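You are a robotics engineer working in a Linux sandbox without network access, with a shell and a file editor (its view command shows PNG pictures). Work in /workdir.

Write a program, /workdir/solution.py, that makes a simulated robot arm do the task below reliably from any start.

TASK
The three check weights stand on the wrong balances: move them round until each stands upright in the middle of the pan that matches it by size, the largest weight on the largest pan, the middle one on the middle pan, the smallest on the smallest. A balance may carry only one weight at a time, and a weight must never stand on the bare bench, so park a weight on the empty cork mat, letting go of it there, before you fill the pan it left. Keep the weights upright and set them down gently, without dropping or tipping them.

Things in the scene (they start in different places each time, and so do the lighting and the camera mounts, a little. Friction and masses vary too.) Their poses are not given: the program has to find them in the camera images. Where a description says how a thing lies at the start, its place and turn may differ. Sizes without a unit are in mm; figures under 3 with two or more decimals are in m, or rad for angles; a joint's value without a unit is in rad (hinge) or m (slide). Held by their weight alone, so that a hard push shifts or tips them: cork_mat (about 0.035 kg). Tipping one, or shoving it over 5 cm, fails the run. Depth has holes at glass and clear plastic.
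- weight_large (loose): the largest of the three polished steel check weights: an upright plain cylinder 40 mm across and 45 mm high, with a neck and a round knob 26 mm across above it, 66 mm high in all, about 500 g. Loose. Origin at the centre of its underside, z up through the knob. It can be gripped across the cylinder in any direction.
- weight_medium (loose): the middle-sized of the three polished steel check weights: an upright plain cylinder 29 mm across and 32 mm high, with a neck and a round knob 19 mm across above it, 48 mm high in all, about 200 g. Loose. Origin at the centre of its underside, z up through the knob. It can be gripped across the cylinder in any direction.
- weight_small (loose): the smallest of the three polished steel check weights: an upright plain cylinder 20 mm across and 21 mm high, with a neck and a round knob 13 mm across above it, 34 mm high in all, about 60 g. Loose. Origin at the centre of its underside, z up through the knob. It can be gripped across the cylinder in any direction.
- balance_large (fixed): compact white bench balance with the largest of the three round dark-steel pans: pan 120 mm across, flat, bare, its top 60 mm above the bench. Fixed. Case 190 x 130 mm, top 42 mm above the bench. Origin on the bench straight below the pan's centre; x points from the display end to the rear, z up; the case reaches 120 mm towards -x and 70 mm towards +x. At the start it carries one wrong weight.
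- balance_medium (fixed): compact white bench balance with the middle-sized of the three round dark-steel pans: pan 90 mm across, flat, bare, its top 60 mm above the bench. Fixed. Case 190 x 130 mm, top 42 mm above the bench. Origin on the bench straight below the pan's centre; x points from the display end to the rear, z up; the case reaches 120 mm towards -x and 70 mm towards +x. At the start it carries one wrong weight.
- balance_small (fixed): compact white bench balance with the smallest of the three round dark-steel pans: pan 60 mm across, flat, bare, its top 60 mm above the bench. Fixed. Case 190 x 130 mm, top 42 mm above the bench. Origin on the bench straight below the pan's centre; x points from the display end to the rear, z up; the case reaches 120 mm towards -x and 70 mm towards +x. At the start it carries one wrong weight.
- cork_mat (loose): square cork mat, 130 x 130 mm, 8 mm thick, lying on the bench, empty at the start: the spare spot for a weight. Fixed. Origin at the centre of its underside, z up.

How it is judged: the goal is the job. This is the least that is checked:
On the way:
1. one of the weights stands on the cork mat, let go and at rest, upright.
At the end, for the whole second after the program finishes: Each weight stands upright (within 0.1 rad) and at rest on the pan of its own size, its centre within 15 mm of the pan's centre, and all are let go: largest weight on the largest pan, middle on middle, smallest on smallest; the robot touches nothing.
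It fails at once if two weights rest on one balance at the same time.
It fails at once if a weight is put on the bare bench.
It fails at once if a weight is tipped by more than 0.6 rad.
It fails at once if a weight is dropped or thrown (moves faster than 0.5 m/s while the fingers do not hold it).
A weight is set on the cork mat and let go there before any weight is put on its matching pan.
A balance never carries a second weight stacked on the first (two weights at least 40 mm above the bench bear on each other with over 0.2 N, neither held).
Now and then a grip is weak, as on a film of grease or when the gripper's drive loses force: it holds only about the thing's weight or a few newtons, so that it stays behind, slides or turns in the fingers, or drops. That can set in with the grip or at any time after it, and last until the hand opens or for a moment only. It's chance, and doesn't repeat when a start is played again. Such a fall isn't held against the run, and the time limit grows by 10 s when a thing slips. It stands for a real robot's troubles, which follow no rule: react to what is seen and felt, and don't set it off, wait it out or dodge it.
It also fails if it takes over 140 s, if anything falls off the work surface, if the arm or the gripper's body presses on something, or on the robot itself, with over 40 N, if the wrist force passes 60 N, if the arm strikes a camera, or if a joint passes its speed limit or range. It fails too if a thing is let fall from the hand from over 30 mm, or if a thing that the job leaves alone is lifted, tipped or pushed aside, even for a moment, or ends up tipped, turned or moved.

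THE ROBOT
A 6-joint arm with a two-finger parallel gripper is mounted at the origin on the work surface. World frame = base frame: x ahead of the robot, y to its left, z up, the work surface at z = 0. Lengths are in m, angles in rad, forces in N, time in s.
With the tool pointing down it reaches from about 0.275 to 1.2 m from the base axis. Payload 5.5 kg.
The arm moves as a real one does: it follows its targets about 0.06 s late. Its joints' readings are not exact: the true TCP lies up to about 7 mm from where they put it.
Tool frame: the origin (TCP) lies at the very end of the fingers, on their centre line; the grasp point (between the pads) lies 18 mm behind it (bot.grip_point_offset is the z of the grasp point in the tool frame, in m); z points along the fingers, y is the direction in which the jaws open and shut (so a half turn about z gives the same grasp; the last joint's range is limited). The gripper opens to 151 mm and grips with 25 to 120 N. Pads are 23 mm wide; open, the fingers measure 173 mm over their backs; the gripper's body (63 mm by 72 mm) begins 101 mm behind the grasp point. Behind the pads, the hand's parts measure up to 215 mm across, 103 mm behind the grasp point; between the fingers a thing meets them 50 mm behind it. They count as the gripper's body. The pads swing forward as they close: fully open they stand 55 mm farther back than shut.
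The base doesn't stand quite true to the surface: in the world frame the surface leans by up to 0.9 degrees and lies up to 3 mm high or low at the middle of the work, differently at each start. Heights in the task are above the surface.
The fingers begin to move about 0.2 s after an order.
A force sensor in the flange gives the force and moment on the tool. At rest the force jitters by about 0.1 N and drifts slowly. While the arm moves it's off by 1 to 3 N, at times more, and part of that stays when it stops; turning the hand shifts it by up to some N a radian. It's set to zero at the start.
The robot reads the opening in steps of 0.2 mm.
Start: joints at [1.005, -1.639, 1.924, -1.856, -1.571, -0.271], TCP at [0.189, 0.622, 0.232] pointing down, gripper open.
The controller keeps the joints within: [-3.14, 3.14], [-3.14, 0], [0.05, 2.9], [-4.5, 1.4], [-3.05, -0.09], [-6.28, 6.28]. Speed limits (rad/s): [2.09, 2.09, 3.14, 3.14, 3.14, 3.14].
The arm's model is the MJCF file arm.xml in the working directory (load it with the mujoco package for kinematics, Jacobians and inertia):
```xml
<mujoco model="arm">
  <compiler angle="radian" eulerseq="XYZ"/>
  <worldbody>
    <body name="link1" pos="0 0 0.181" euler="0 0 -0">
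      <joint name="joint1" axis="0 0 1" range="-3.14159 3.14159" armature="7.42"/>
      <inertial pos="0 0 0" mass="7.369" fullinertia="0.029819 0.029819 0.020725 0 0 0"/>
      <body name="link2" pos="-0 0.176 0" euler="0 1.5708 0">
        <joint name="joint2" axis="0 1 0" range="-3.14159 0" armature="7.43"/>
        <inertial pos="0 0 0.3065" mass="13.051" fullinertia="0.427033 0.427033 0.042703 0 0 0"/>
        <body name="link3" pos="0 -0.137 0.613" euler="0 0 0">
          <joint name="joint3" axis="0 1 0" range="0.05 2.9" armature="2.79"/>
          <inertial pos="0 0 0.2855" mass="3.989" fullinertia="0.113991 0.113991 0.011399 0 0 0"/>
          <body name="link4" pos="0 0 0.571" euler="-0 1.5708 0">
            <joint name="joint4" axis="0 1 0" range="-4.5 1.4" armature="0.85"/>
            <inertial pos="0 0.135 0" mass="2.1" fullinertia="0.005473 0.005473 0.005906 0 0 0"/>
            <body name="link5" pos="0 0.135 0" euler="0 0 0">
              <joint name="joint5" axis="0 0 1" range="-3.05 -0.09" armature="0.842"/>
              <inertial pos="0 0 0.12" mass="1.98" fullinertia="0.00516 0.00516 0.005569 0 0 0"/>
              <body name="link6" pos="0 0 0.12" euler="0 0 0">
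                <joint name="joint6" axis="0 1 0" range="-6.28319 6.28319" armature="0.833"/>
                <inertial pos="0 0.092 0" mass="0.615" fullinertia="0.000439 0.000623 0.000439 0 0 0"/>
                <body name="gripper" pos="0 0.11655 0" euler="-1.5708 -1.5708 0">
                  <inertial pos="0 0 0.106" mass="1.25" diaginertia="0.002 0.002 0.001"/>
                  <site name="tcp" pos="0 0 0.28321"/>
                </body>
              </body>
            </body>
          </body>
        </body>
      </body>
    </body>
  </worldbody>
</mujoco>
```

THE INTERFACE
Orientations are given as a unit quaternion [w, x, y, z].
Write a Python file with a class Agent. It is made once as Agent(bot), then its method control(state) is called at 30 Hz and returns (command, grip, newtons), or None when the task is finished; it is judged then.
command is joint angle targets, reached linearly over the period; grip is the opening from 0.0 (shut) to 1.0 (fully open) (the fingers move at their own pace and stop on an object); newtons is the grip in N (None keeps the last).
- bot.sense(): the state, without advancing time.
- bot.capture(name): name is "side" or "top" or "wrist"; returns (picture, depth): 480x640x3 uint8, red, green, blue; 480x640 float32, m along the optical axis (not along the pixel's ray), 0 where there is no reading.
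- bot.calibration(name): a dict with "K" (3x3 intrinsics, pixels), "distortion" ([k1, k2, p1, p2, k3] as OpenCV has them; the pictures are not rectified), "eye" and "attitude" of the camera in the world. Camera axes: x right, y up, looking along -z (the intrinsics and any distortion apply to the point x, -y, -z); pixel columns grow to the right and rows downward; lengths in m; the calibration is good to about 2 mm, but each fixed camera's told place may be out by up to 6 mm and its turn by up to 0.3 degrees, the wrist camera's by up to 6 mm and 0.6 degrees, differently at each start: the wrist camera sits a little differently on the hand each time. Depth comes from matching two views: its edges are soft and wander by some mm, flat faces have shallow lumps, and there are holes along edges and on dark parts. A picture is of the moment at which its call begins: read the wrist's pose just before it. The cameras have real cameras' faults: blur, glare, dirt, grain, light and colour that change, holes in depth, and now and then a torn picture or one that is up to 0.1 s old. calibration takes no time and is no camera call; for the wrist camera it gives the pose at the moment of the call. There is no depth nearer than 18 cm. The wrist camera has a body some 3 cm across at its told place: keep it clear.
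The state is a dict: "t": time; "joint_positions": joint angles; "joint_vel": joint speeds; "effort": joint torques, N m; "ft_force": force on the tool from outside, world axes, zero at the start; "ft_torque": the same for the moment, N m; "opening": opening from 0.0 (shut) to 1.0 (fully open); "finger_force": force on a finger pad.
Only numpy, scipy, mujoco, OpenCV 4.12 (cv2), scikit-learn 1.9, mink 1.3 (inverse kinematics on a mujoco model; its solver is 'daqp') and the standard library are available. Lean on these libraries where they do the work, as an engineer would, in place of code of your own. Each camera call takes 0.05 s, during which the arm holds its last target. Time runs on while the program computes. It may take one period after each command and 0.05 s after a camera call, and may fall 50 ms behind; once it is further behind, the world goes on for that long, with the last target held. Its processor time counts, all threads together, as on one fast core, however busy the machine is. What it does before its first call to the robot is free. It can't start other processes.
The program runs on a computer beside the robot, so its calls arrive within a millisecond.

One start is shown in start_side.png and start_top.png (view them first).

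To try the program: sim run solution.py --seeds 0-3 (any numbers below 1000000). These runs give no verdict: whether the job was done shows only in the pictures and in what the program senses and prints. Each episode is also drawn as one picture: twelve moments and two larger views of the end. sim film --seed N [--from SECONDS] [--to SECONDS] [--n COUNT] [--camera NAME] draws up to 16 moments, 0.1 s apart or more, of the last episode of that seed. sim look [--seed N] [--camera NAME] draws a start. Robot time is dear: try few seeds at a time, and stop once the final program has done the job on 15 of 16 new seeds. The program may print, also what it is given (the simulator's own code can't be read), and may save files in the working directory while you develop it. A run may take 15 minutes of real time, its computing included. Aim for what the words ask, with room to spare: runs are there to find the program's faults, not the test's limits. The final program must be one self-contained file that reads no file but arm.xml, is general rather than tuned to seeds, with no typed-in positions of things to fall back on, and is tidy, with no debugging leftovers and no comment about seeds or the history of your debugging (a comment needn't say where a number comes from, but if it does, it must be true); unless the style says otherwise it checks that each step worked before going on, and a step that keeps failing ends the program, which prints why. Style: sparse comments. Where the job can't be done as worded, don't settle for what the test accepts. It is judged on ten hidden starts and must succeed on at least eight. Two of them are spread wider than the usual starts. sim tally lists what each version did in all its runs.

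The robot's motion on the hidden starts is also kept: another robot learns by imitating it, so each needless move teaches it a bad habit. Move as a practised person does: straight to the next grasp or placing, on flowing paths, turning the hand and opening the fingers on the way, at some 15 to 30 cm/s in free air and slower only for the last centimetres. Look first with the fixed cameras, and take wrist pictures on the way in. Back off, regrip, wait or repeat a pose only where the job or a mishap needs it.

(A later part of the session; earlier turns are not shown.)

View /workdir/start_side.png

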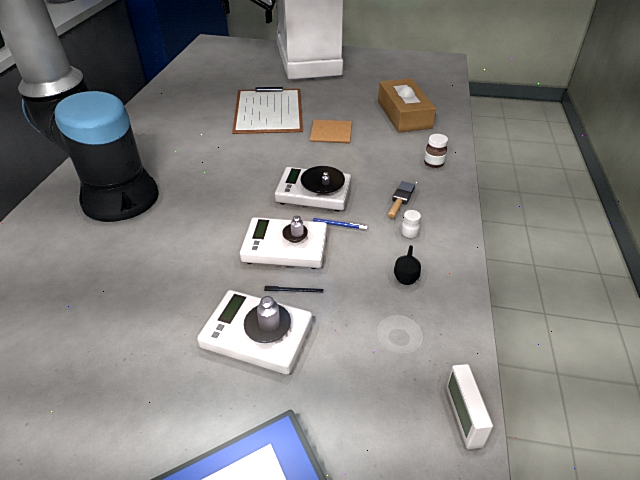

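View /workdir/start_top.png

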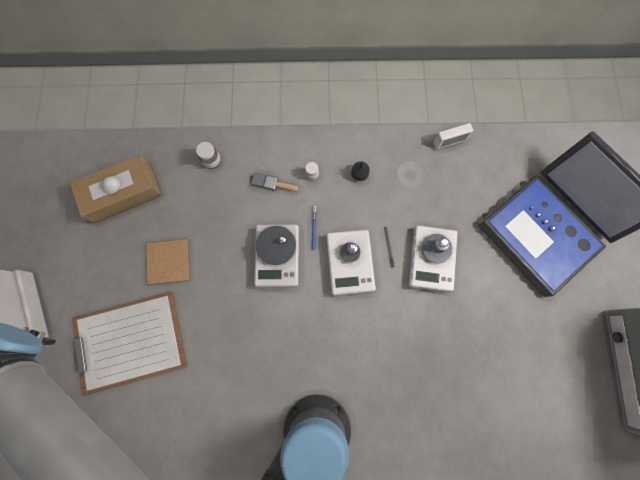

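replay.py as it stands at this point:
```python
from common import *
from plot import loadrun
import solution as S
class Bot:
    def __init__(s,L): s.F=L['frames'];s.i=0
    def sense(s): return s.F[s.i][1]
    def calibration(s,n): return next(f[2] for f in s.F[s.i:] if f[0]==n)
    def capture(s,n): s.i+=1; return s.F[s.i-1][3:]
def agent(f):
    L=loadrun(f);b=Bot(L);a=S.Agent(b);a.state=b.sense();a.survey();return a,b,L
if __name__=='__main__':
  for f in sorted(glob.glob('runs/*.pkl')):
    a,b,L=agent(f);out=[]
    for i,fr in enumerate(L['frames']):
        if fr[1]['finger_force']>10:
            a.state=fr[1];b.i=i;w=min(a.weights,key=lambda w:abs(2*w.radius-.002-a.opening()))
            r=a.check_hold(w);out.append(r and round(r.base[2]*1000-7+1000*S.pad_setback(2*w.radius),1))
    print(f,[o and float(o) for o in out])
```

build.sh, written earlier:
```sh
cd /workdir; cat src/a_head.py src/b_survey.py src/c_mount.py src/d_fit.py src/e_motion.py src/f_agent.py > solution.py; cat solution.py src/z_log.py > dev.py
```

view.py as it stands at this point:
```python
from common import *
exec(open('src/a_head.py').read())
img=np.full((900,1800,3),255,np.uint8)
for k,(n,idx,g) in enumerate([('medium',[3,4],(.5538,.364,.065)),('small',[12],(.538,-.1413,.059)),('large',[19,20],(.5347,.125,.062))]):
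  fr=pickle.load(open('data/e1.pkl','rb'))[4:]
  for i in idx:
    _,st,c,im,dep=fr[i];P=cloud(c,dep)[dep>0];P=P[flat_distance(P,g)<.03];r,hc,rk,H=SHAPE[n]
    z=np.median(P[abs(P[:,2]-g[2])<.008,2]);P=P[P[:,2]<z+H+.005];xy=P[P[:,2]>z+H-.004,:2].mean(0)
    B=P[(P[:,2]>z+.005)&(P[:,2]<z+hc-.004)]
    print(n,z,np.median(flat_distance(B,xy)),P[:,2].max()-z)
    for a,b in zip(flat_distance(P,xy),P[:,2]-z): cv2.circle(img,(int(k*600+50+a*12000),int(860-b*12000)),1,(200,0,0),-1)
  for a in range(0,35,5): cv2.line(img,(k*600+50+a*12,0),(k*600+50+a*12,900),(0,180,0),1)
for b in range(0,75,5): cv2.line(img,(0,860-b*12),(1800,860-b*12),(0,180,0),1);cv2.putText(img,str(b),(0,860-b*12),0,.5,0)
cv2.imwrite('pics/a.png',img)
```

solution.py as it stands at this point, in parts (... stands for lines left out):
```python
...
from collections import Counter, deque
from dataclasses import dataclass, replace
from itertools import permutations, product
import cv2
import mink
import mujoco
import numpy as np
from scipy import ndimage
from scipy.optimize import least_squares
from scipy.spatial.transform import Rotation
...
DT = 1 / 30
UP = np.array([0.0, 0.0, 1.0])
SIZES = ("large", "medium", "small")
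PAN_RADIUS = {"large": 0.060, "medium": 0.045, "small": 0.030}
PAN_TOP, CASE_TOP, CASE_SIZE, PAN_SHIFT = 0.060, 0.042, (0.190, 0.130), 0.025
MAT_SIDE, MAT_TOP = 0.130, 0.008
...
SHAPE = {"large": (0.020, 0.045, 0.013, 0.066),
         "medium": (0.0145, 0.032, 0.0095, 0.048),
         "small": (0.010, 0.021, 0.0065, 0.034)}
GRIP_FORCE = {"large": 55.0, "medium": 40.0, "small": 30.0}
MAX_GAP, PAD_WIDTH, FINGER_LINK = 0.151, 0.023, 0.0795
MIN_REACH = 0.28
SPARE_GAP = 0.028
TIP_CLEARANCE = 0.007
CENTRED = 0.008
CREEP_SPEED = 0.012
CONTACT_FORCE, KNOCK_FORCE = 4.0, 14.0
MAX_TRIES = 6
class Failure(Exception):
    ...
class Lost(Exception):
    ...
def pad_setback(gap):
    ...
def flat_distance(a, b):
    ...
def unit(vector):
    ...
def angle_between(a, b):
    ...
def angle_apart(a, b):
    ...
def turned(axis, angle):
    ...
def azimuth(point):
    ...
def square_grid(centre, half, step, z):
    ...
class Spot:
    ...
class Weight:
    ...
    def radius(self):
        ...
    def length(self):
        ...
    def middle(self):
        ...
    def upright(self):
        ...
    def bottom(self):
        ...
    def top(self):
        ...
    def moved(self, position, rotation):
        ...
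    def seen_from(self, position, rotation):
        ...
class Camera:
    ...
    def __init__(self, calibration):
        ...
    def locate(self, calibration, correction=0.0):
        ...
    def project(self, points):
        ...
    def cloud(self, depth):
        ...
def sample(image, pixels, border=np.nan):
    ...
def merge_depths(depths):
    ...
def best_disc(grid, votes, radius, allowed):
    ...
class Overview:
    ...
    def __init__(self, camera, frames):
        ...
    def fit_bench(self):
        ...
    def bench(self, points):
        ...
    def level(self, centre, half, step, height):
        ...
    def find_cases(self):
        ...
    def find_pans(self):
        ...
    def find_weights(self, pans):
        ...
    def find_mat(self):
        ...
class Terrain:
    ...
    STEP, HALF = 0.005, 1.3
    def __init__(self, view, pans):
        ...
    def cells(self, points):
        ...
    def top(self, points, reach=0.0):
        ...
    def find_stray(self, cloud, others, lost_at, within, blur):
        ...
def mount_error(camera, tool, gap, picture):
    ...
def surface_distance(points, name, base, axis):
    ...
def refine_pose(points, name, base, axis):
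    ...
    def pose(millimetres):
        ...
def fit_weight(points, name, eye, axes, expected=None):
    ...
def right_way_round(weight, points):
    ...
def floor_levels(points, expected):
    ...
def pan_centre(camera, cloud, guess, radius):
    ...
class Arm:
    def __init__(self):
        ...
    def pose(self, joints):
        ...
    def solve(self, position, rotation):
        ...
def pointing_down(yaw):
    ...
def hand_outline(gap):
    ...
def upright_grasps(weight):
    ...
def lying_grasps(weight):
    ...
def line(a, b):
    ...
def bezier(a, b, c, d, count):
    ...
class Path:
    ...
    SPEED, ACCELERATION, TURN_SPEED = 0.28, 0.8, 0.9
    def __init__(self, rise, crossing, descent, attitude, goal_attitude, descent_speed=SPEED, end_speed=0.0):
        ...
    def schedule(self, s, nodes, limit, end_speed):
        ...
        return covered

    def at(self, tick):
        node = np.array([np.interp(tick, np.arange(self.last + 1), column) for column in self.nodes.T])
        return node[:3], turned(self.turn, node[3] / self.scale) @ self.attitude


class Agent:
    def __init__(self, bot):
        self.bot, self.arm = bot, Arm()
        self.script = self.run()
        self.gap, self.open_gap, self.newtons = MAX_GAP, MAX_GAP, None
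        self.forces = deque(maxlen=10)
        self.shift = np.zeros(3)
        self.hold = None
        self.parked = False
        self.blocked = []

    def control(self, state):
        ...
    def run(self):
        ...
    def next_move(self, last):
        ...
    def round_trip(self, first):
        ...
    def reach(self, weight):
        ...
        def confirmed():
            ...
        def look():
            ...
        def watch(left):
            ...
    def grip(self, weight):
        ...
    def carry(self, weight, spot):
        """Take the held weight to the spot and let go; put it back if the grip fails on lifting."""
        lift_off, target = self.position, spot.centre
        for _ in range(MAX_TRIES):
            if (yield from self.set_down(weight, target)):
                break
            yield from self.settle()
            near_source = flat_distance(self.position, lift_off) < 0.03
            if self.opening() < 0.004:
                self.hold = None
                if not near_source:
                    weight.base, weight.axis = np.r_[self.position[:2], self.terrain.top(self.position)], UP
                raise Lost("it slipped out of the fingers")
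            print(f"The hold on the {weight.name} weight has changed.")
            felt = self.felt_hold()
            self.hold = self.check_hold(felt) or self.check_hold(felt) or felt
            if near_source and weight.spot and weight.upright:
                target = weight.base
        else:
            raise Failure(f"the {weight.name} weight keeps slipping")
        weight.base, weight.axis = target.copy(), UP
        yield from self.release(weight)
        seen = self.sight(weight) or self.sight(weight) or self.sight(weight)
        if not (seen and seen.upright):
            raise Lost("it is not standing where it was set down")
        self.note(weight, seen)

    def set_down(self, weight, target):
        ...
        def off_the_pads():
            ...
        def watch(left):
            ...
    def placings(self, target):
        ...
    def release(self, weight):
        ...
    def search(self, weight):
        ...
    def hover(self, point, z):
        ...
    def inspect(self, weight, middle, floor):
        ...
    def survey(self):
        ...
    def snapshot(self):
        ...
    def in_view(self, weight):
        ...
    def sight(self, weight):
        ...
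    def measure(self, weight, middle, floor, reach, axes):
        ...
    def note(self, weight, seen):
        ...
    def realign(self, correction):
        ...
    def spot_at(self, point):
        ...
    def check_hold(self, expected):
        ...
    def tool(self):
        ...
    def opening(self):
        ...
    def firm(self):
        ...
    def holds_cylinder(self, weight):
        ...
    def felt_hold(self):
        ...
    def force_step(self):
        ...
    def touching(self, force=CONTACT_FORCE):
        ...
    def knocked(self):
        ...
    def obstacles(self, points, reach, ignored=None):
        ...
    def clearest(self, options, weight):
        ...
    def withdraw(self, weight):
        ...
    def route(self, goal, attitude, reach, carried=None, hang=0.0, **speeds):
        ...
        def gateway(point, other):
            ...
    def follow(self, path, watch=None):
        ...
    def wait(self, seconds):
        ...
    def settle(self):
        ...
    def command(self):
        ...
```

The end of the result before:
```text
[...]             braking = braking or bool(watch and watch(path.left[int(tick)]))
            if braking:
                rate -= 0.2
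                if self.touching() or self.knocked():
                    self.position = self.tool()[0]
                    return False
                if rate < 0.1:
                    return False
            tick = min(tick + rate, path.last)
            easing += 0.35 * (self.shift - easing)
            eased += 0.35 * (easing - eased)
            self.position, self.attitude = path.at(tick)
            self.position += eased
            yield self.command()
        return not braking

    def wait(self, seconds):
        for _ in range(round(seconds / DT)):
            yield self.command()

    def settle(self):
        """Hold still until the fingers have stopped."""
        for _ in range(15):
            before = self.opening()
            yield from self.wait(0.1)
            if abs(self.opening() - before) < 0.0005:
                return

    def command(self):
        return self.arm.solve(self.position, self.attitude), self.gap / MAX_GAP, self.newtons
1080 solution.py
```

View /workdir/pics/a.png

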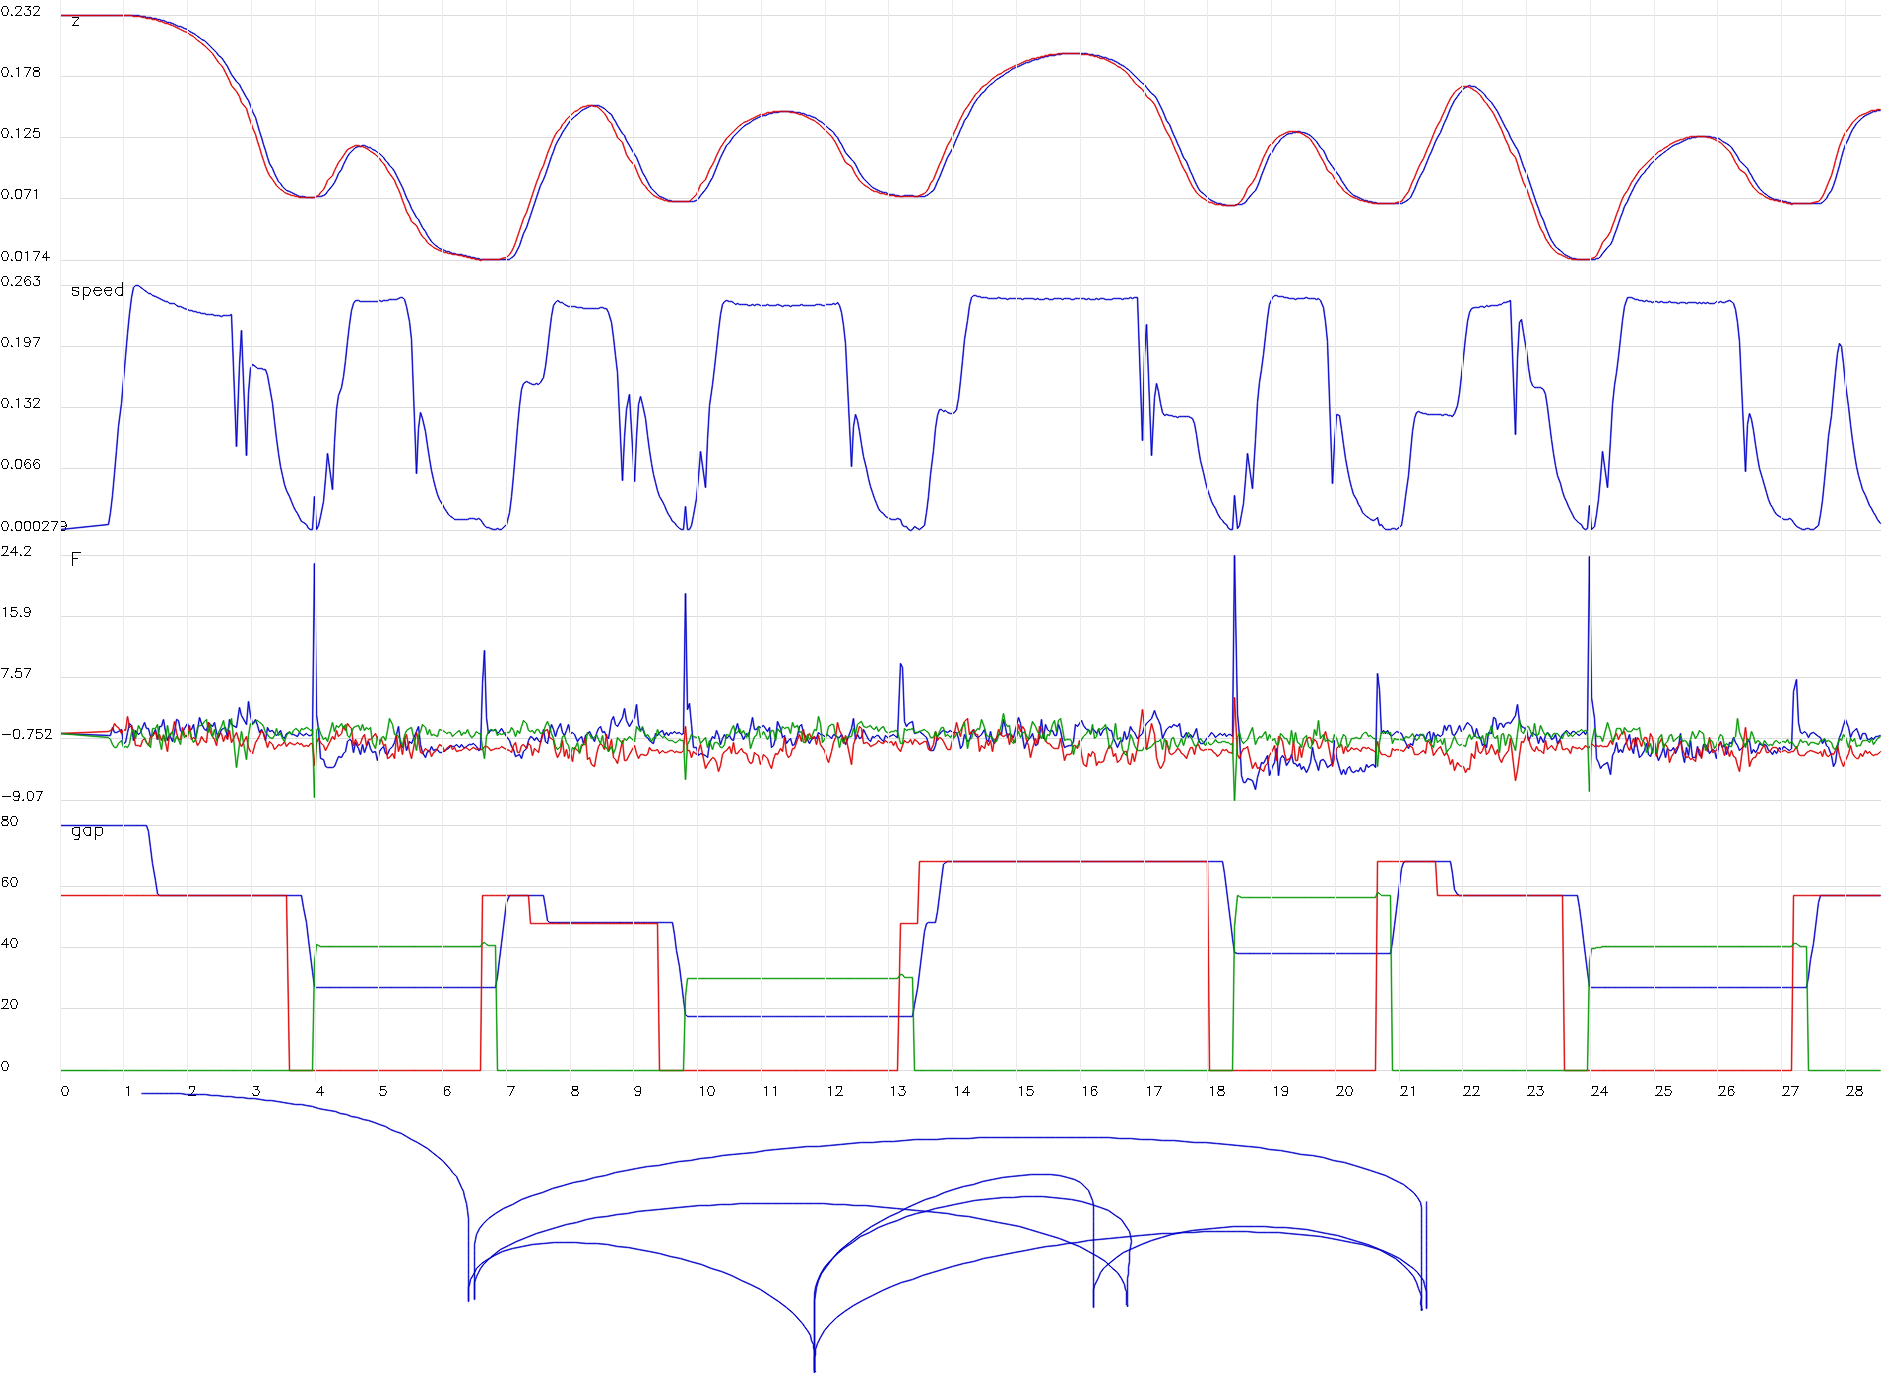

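```bash
cd /workdir; python - <<'E'
s=open('src/f_agent.py').read()
def rep(a,b):
    global s
    assert s.count(a)==1,(s.count(a),a); s=s.replace(a,b)
rep('''class Agent:
''','''class Agent:
    """The job is one generator that yields a command per control period."""

''')
rep('''        self.hold = None
        self.parked = False
        self.blocked = []
''','''        self.state = self.position = self.attitude = self.cloud = None
        self.hold = None  # the held weight, in the tool frame
        self.parked = False
        self.blocked = []  # attitudes in which the hand met something
''')
open('src/f_agent.py','w').write(s)
E
sh build.sh; python -m pyflakes solution.py 2>&1 | head; md5sum solution.py; sim run solution.py --seeds 5000-5015
```

```text
0144b34bad65f9935e21484ebc679ac2  solution.py
seed 5000: ran (30.27 s, 0.47 s of it while the program computed)
  peaks (forces smoothed over 0.04 s; joint_speed as a share of its limit): {'wrist_N': 9.96, 'joint_speed': 0.23}
  printed:
    Each weight stands in the middle of its own pan.
seed 5001: ran (32.37 s, 0.45 s of it while the program computed)
  peaks (forces smoothed over 0.04 s; joint_speed as a share of its limit): {'wrist_N': 12.14, 'joint_speed': 0.22}
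  printed:
    The hold on the medium weight has changed.
    Each weight stands in the middle of its own pan.
seed 5002: ran (29.67 s, 0.41 s of it while the program computed)
  peaks (forces smoothed over 0.04 s; joint_speed as a share of its limit): {'wrist_N': 12.43, 'joint_speed': 0.23}
  printed:
    Each weight stands in the middle of its own pan.
seed 5003: ran (30.2 s, 0.45 s of it while the program computed)
  peaks (forces smoothed over 0.04 s; joint_speed as a share of its limit): {'wrist_N': 11.75, 'joint_speed': 0.23}
  printed:
    Each weight stands in the middle of its own pan.
seed 5004: ran (28.92 s, 0.47 s of it while the program computed)
  peaks (forces smoothed over 0.04 s; joint_speed as a share of its limit): {'wrist_N': 10.42, 'joint_speed': 0.25}
  printed:
    Each weight stands in the middle of its own pan.
seed 5005: ran (29.89 s, 0.44 s of it while the program computed)
  peaks (forces smoothed over 0.04 s; joint_speed as a share of its limit): {'wrist_N': 9.41, 'joint_speed': 0.22}
  printed:
    Each weight stands in the middle of its own pan.
seed 5006: ran (29.41 s, 0.46 s of it while the program computed)
  peaks (forces smoothed over 0.04 s; joint_speed as a share of its limit): {'wrist_N': 10.97, 'joint_speed': 0.23}
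  printed:
    Each weight stands in the middle of its own pan.
seed 5007: ran (30.25 s, 0.43 s of it while the program computed)
  peaks (forces smoothed over 0.04 s; joint_speed as a share of its limit): {'wrist_N': 11.35, 'joint_speed': 0.25}
  printed:
    Each weight stands in the middle of its own pan.
seed 5008: ran (31.23 s, 0.48 s of it while the program computed)
  peaks (forces smoothed over 0.04 s; joint_speed as a share of its limit): {'wrist_N': 13.02, 'joint_speed': 0.28}
  printed:
    Each weight stands in the middle of its own pan.
seed 5009: ran (30.65 s, 0.47 s of it while the program computed)
  peaks (forces smoothed over 0.04 s; joint_speed as a share of its limit): {'wrist_N': 16.83, 'joint_speed': 0.23}
  printed:
    Each weight stands in the middle of its own pan.
seed 5010: ran (30.98 s, 0.43 s of it while the program computed)
  peaks (forces smoothed over 0.04 s; joint_speed as a share of its limit): {'wrist_N': 11.86, 'joint_speed': 0.22}
  printed:
    Each weight stands in the middle of its own pan.
seed 5011: ran (33.12 s, 0.43 s of it while the program computed)
  peaks (forces smoothed over 0.04 s; joint_speed as a share of its limit): {'wrist_N': 13.99, 'joint_speed': 0.24}
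  printed:
    The hold on the medium weight has changed.
    Each weight stands in the middle of its own pan.
seed 5012: ran (30.36 s, 0.51 s of it while the program computed)
  peaks (forces smoothed over 0.04 s; joint_speed as a share of its limit): {'wrist_N': 10.35, 'joint_speed': 0.23}
  printed:
    Each weight stands in the middle of its own pan.
seed 5013: ran (30.67 s, 0.48 s of it while the program computed)
  peaks (forces smoothed over 0.04 s; joint_speed as a share of its limit): {'wrist_N': 13.55, 'joint_speed': 0.28}
  printed:
    Each weight stands in the middle of its own pan.
seed 5014: ran (30.07 s, 0.46 s of it while the program computed)
  peaks (forces smoothed over 0.04 s; joint_speed as a share of its limit): {'wrist_N': 11.71, 'joint_speed': 0.21}
  printed:
    Each weight stands in the middle of its own pan.
seed 5015: ran (30.24 s, 0.46 s of it while the program computed)
  peaks (forces smoothed over 0.04 s; joint_speed as a share of its limit): {'wrist_N': 10.79, 'joint_speed': 0.22}
  printed:
    Each weight stands in the middle of its own pan.
seed 5000 drawn, picture: /workdir/pics/film_105_5000.png
seed 5001 drawn, picture: /workdir/pics/film_105_5001.png
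seed 5002 drawn, picture: /workdir/pics/film_105_5002.png
seed 5003 drawn, picture: /workdir/pics/film_105_5003.png
seed 5004 drawn, picture: /workdir/pics/film_105_5004.png
seed 5005 drawn, picture: /workdir/pics/film_105_5005.png
seed 5006 drawn, picture: /workdir/pics/film_105_5006.png
seed 5007 drawn, picture: /workdir/pics/film_105_5007.png
seed 5008 drawn, picture: /workdir/pics/film_105_5008.png
seed 5009 drawn, picture: /workdir/pics/film_105_5009.png
seed 5010 drawn, picture: /workdir/pics/film_105_5010.png
seed 5011 drawn, picture: /workdir/pics/film_105_5011.png
seed 5012 drawn, picture: /workdir/pics/film_105_5012.png
seed 5013 drawn, picture: /workdir/pics/film_105_5013.png
seed 5014 drawn, picture: /workdir/pics/film_105_5014.png
seed 5015 drawn, picture: /workdir/pics/film_105_5015.png
16 run
```

```bash
cd /workdir; python - <<'E'
import cv2,numpy as np
ims=[]
for s in range(5000,5016):
    im=cv2.imread(f'pics/film_105_{s}.png')
    a=np.hstack([cv2.resize(im[450:675,900:1200][30:200,60:260],(282,240)),cv2.resize(im[730:1050,100:500],(300,240)),im[790:970,720:1060].repeat(4,0).repeat(4,1)[::3,::3][:240,:400]])
    cv2.putText(a,str(s),(3,15),0,.5,(0,255,255));ims.append(a)
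cv2.imwrite('pics/a.png',np.vstack([np.hstack(ims[i:i+2]) for i in range(0,16,2)]))
E
sim tally | tail -30; grep -n -i "seed\|debug\|TODO" solution.py; md5sum solution.py
```

View /workdir/pics/a.png

```text
version 1, grab.py: 6 runs, on seeds 0-5; peak wrist force 0 N, highest fall 0 mm, largest shift of a thing to be left alone 0 mm
version 2, explore.py: 3 runs, on seeds 0-2; peak wrist force 19 N, highest fall 0 mm, largest shift of a thing to be left alone 0 mm
version 3, dev.py: 2 runs, on seeds 3-4; peak wrist force 10 N, highest fall 0 mm, largest shift of a thing to be left alone 0 mm
version 4, dev.py: 6 runs, on seeds 6-11; peak wrist force 18 N, highest fall 26 mm, largest shift of a thing to be left alone 0 mm
version 5, dev.py: 6 runs, on seeds 7-8,12-15; peak wrist force 17 N, highest fall 0 mm, largest shift of a thing to be left alone 0 mm
version 6, inject.py: 4 runs, on seeds 20-23; peak wrist force 85 N, highest fall 63 mm, largest shift of a thing to be left alone 33 mm
version 7, inject.py: 6 runs, on seeds 20-21,24-27; peak wrist force 40 N, highest fall 99 mm, largest shift of a thing to be left alone 7 mm
version 8, inject.py: 8 runs, on seeds 25-32; peak wrist force 64 N, highest fall 64 mm, largest shift of a thing to be left alone 1 mm
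version 9, inject.py: 8 runs, on seeds 33-40; peak wrist force 32 N, highest fall 111 mm, largest shift of a thing to be left alone 11 mm
version 10, surv.py: 36 runs, on seeds 100-135; peak wrist force 0 N, highest fall 0 mm, largest shift of a thing to be left alone 0 mm
version 11, dev.py: 4 runs, on seeds 41-44; peak wrist force 12 N, highest fall 0 mm, largest shift of a thing to be left alone 0 mm
version 12, solution.py as it stands: 16 runs, on seeds 5000-5015; peak wrist force 17 N, highest fall 0 mm, largest shift of a thing to be left alone 0 mm
0144b34bad65f9935e21484ebc679ac2  solution.py
```

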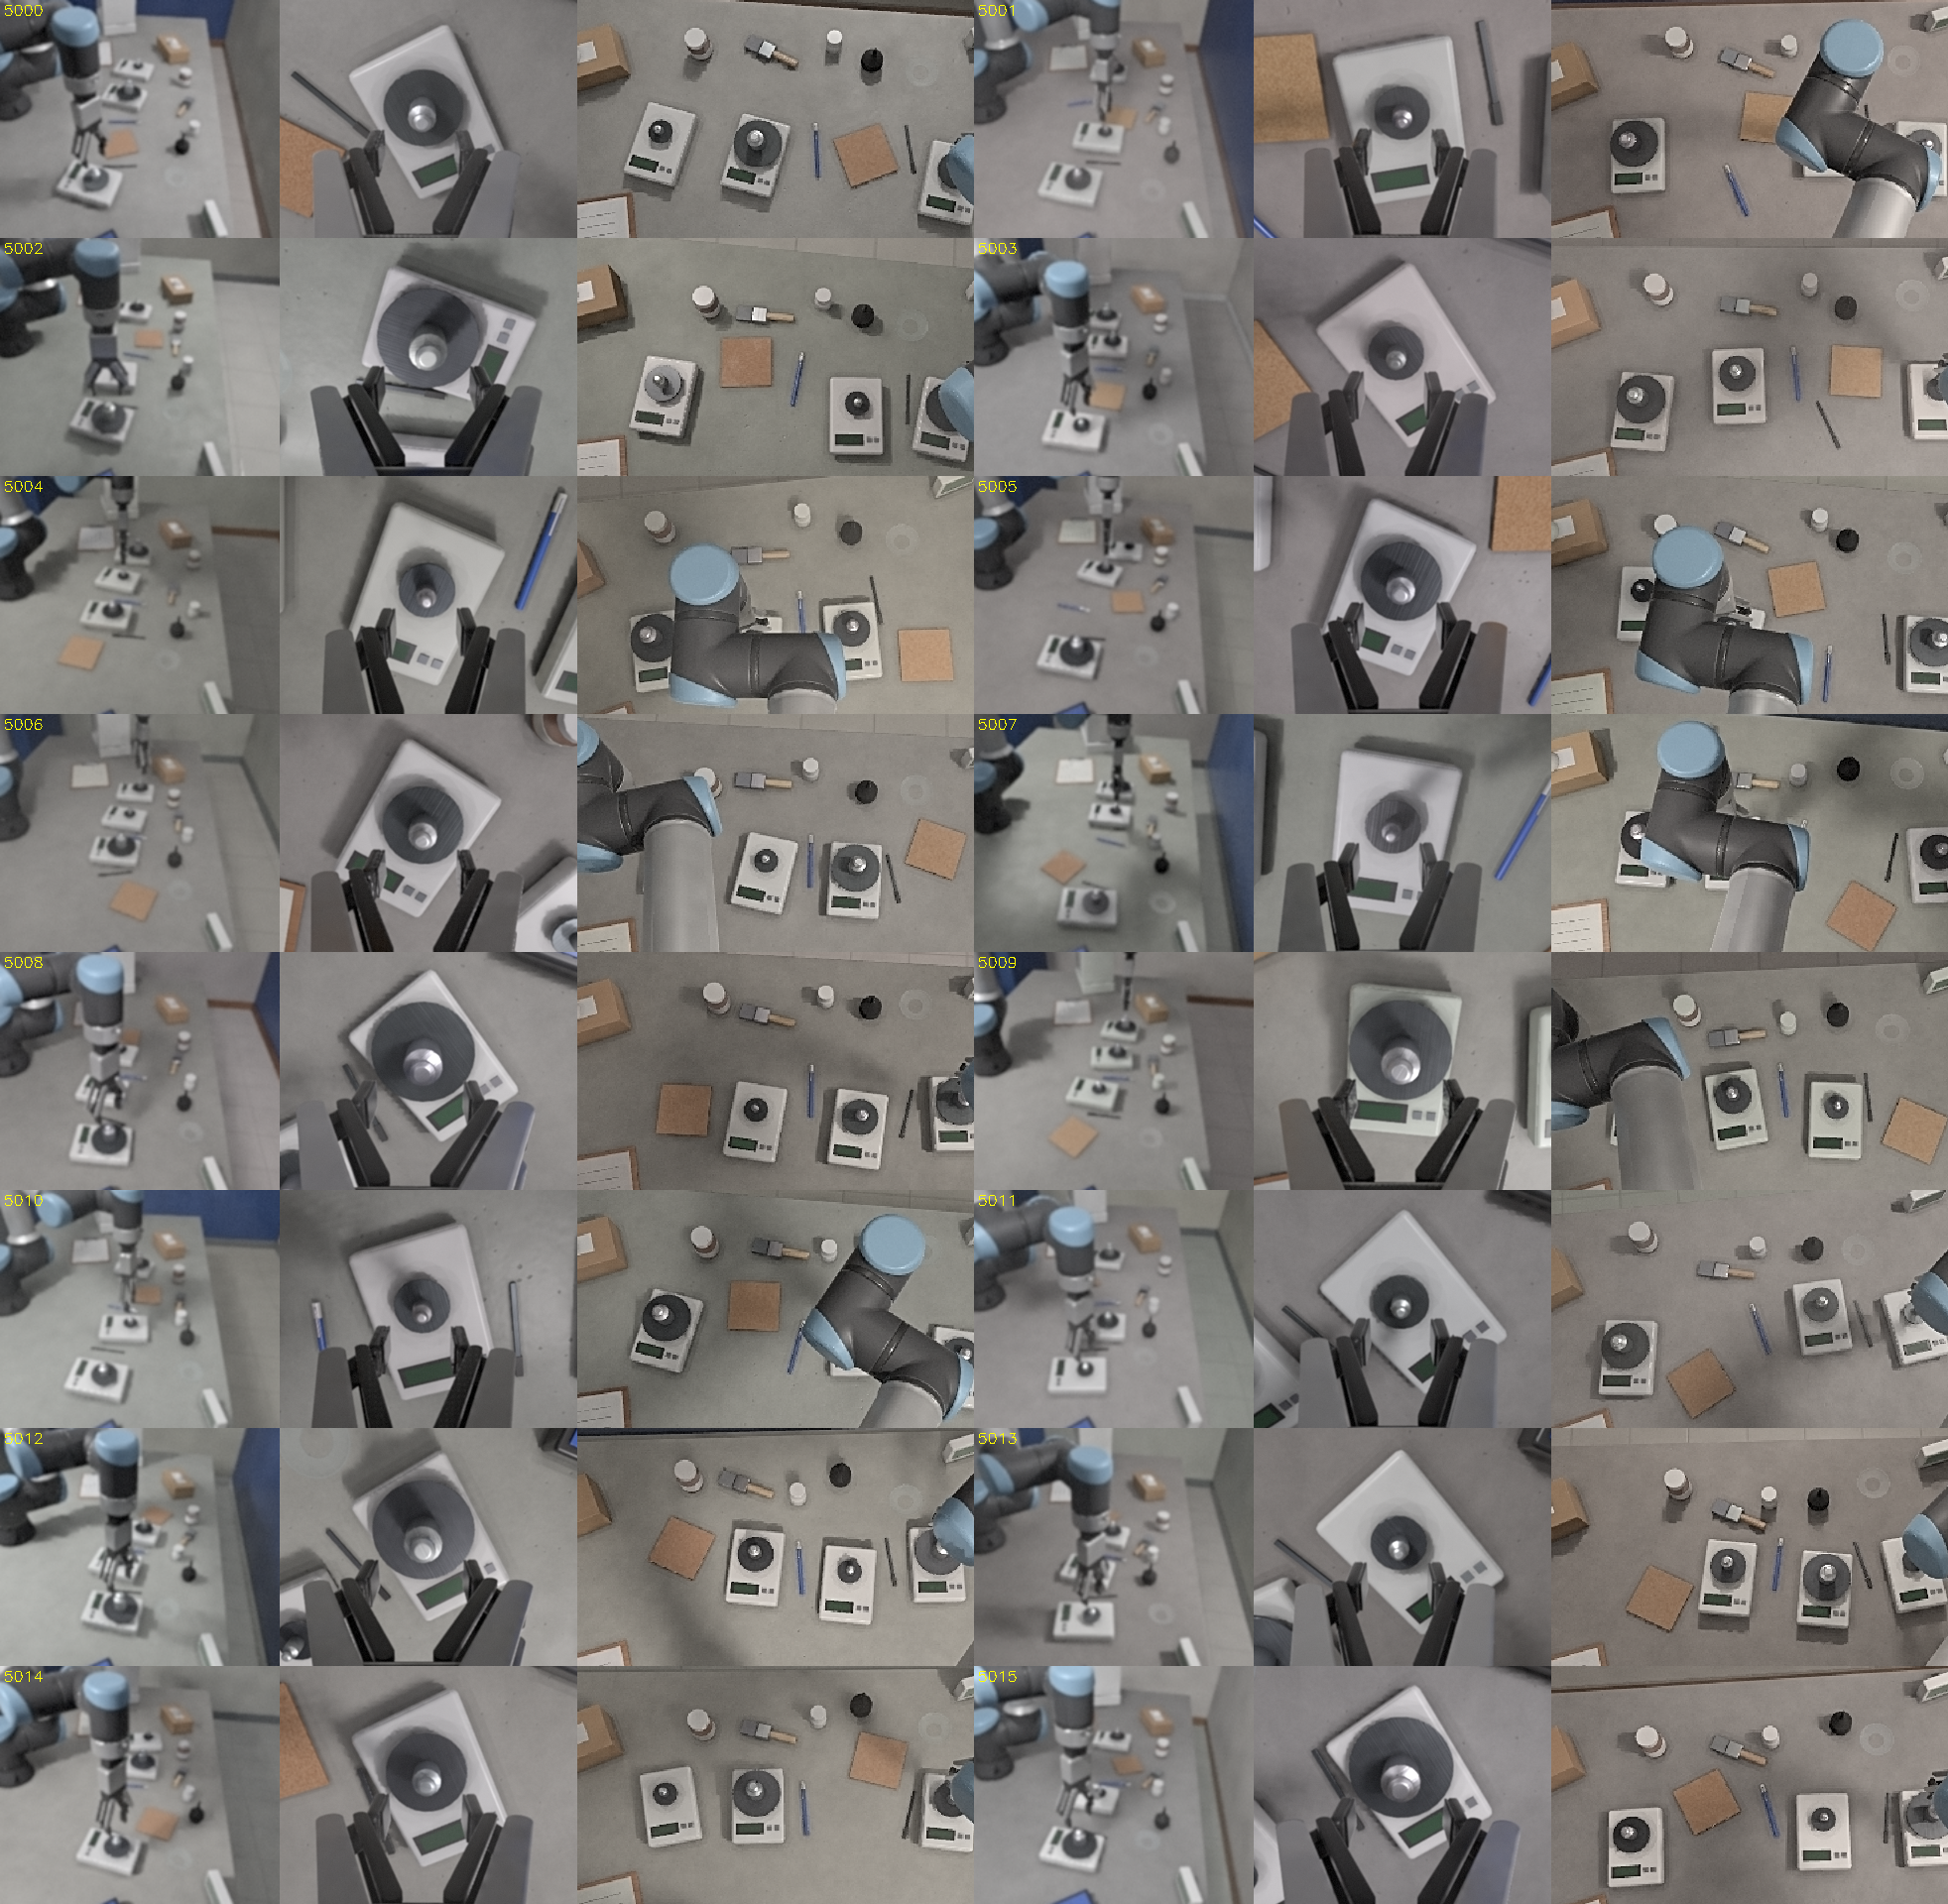

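```bash
cd /workdir; cat > t6.py <<'E'
from replay import *
for k,f in enumerate(sorted(glob.glob('surv/*.pkl'))):
    L=pickle.load(open(f,'rb'));b=Bot(L);a=S.Agent(b);a.state=b.sense();a.survey();out=[]
    for w in a.weights:
        for base in (w.base,a.mat.centre):
            old=w.base;w.base=base
            t,R,g=a.clearest(S.upright_grasps(w),w);d=round(np.degrees(S.azimuth(R[:,0])-S.azimuth(t)))
            if d or g<2*w.radius+.02:
                o=S.hand_outline(2*w.radius+.028);P=t+o@S.pointing_down(S.azimuth(t)).T;top=a.obstacles(P,.005,w)
                c=np.where(top>t[2]+.004,P[:,2]-top,1);i=c.argmin()
                out.append((w.name,'mat' if base is a.mat.centre else 'pan',d,round((g-2*w.radius)*1000),'clear mm',round(c[i]*1000),o[i].round(3).tolist()))
            w.base=old
    if out: print(k,out)
E
python t6.py
```

View /workdir/pics/film_105_5002.png

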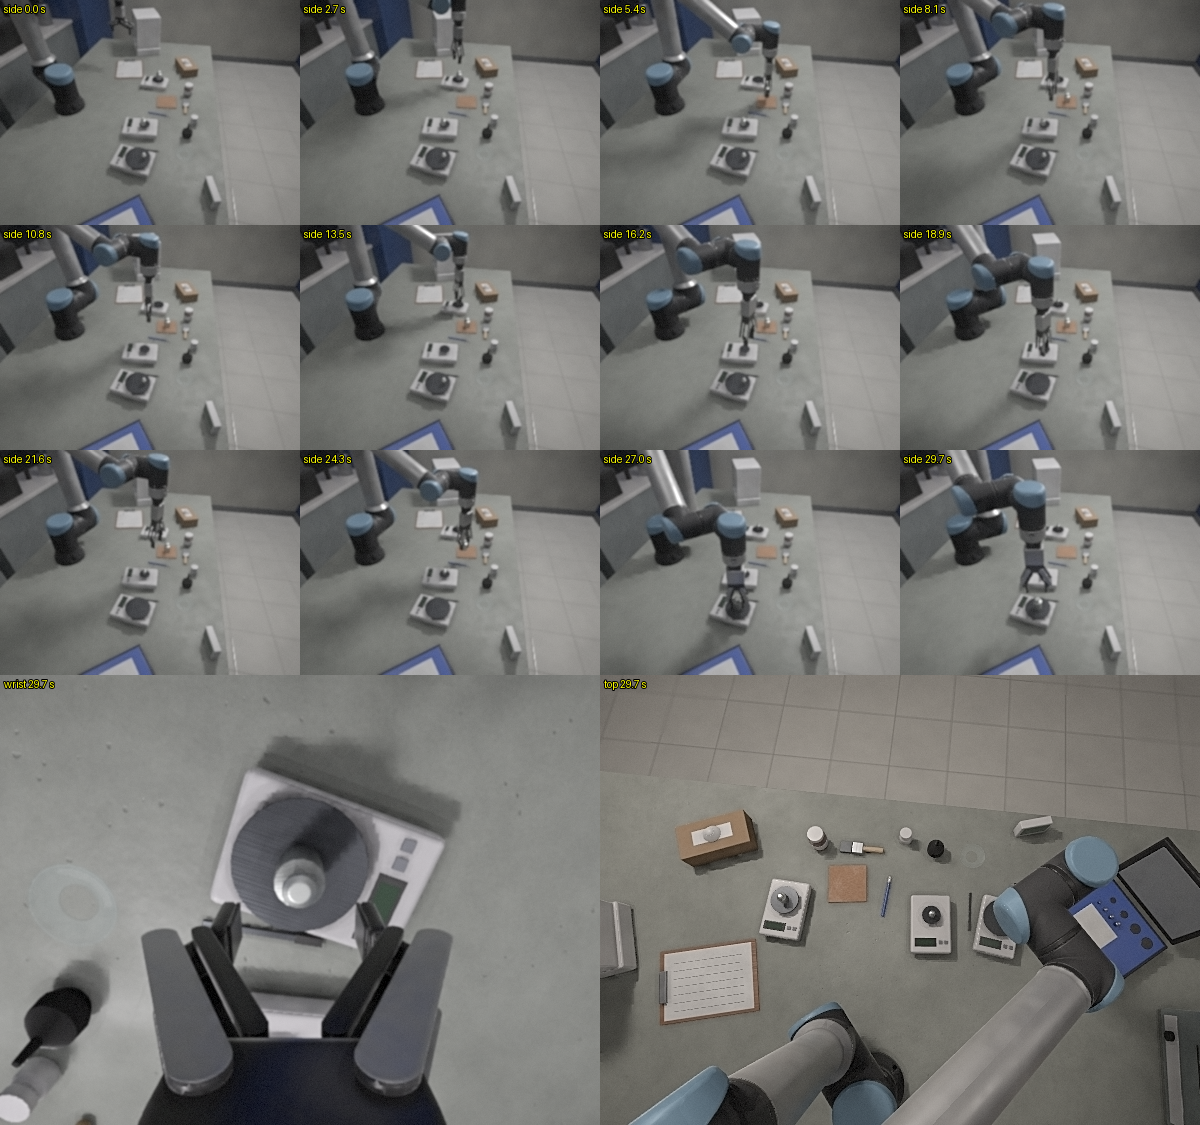

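```bash
cd /workdir; rm -rf old runs surv data src __pycache__ build.sh common.py dev.py explore.py ff.py fr.py fr2.py grab.py inject.py plot.py replay.py salvage.py surv.py t2.py t3.py t4.py t5.py t6.py t_fit.py t_mount.py t_top.py view.py; ls; md5sum solution.py
```

```text
arm.xml
pics
solution.py
start_side.png
start_top.png
0144b34bad65f9935e21484ebc679ac2  solution.py
```

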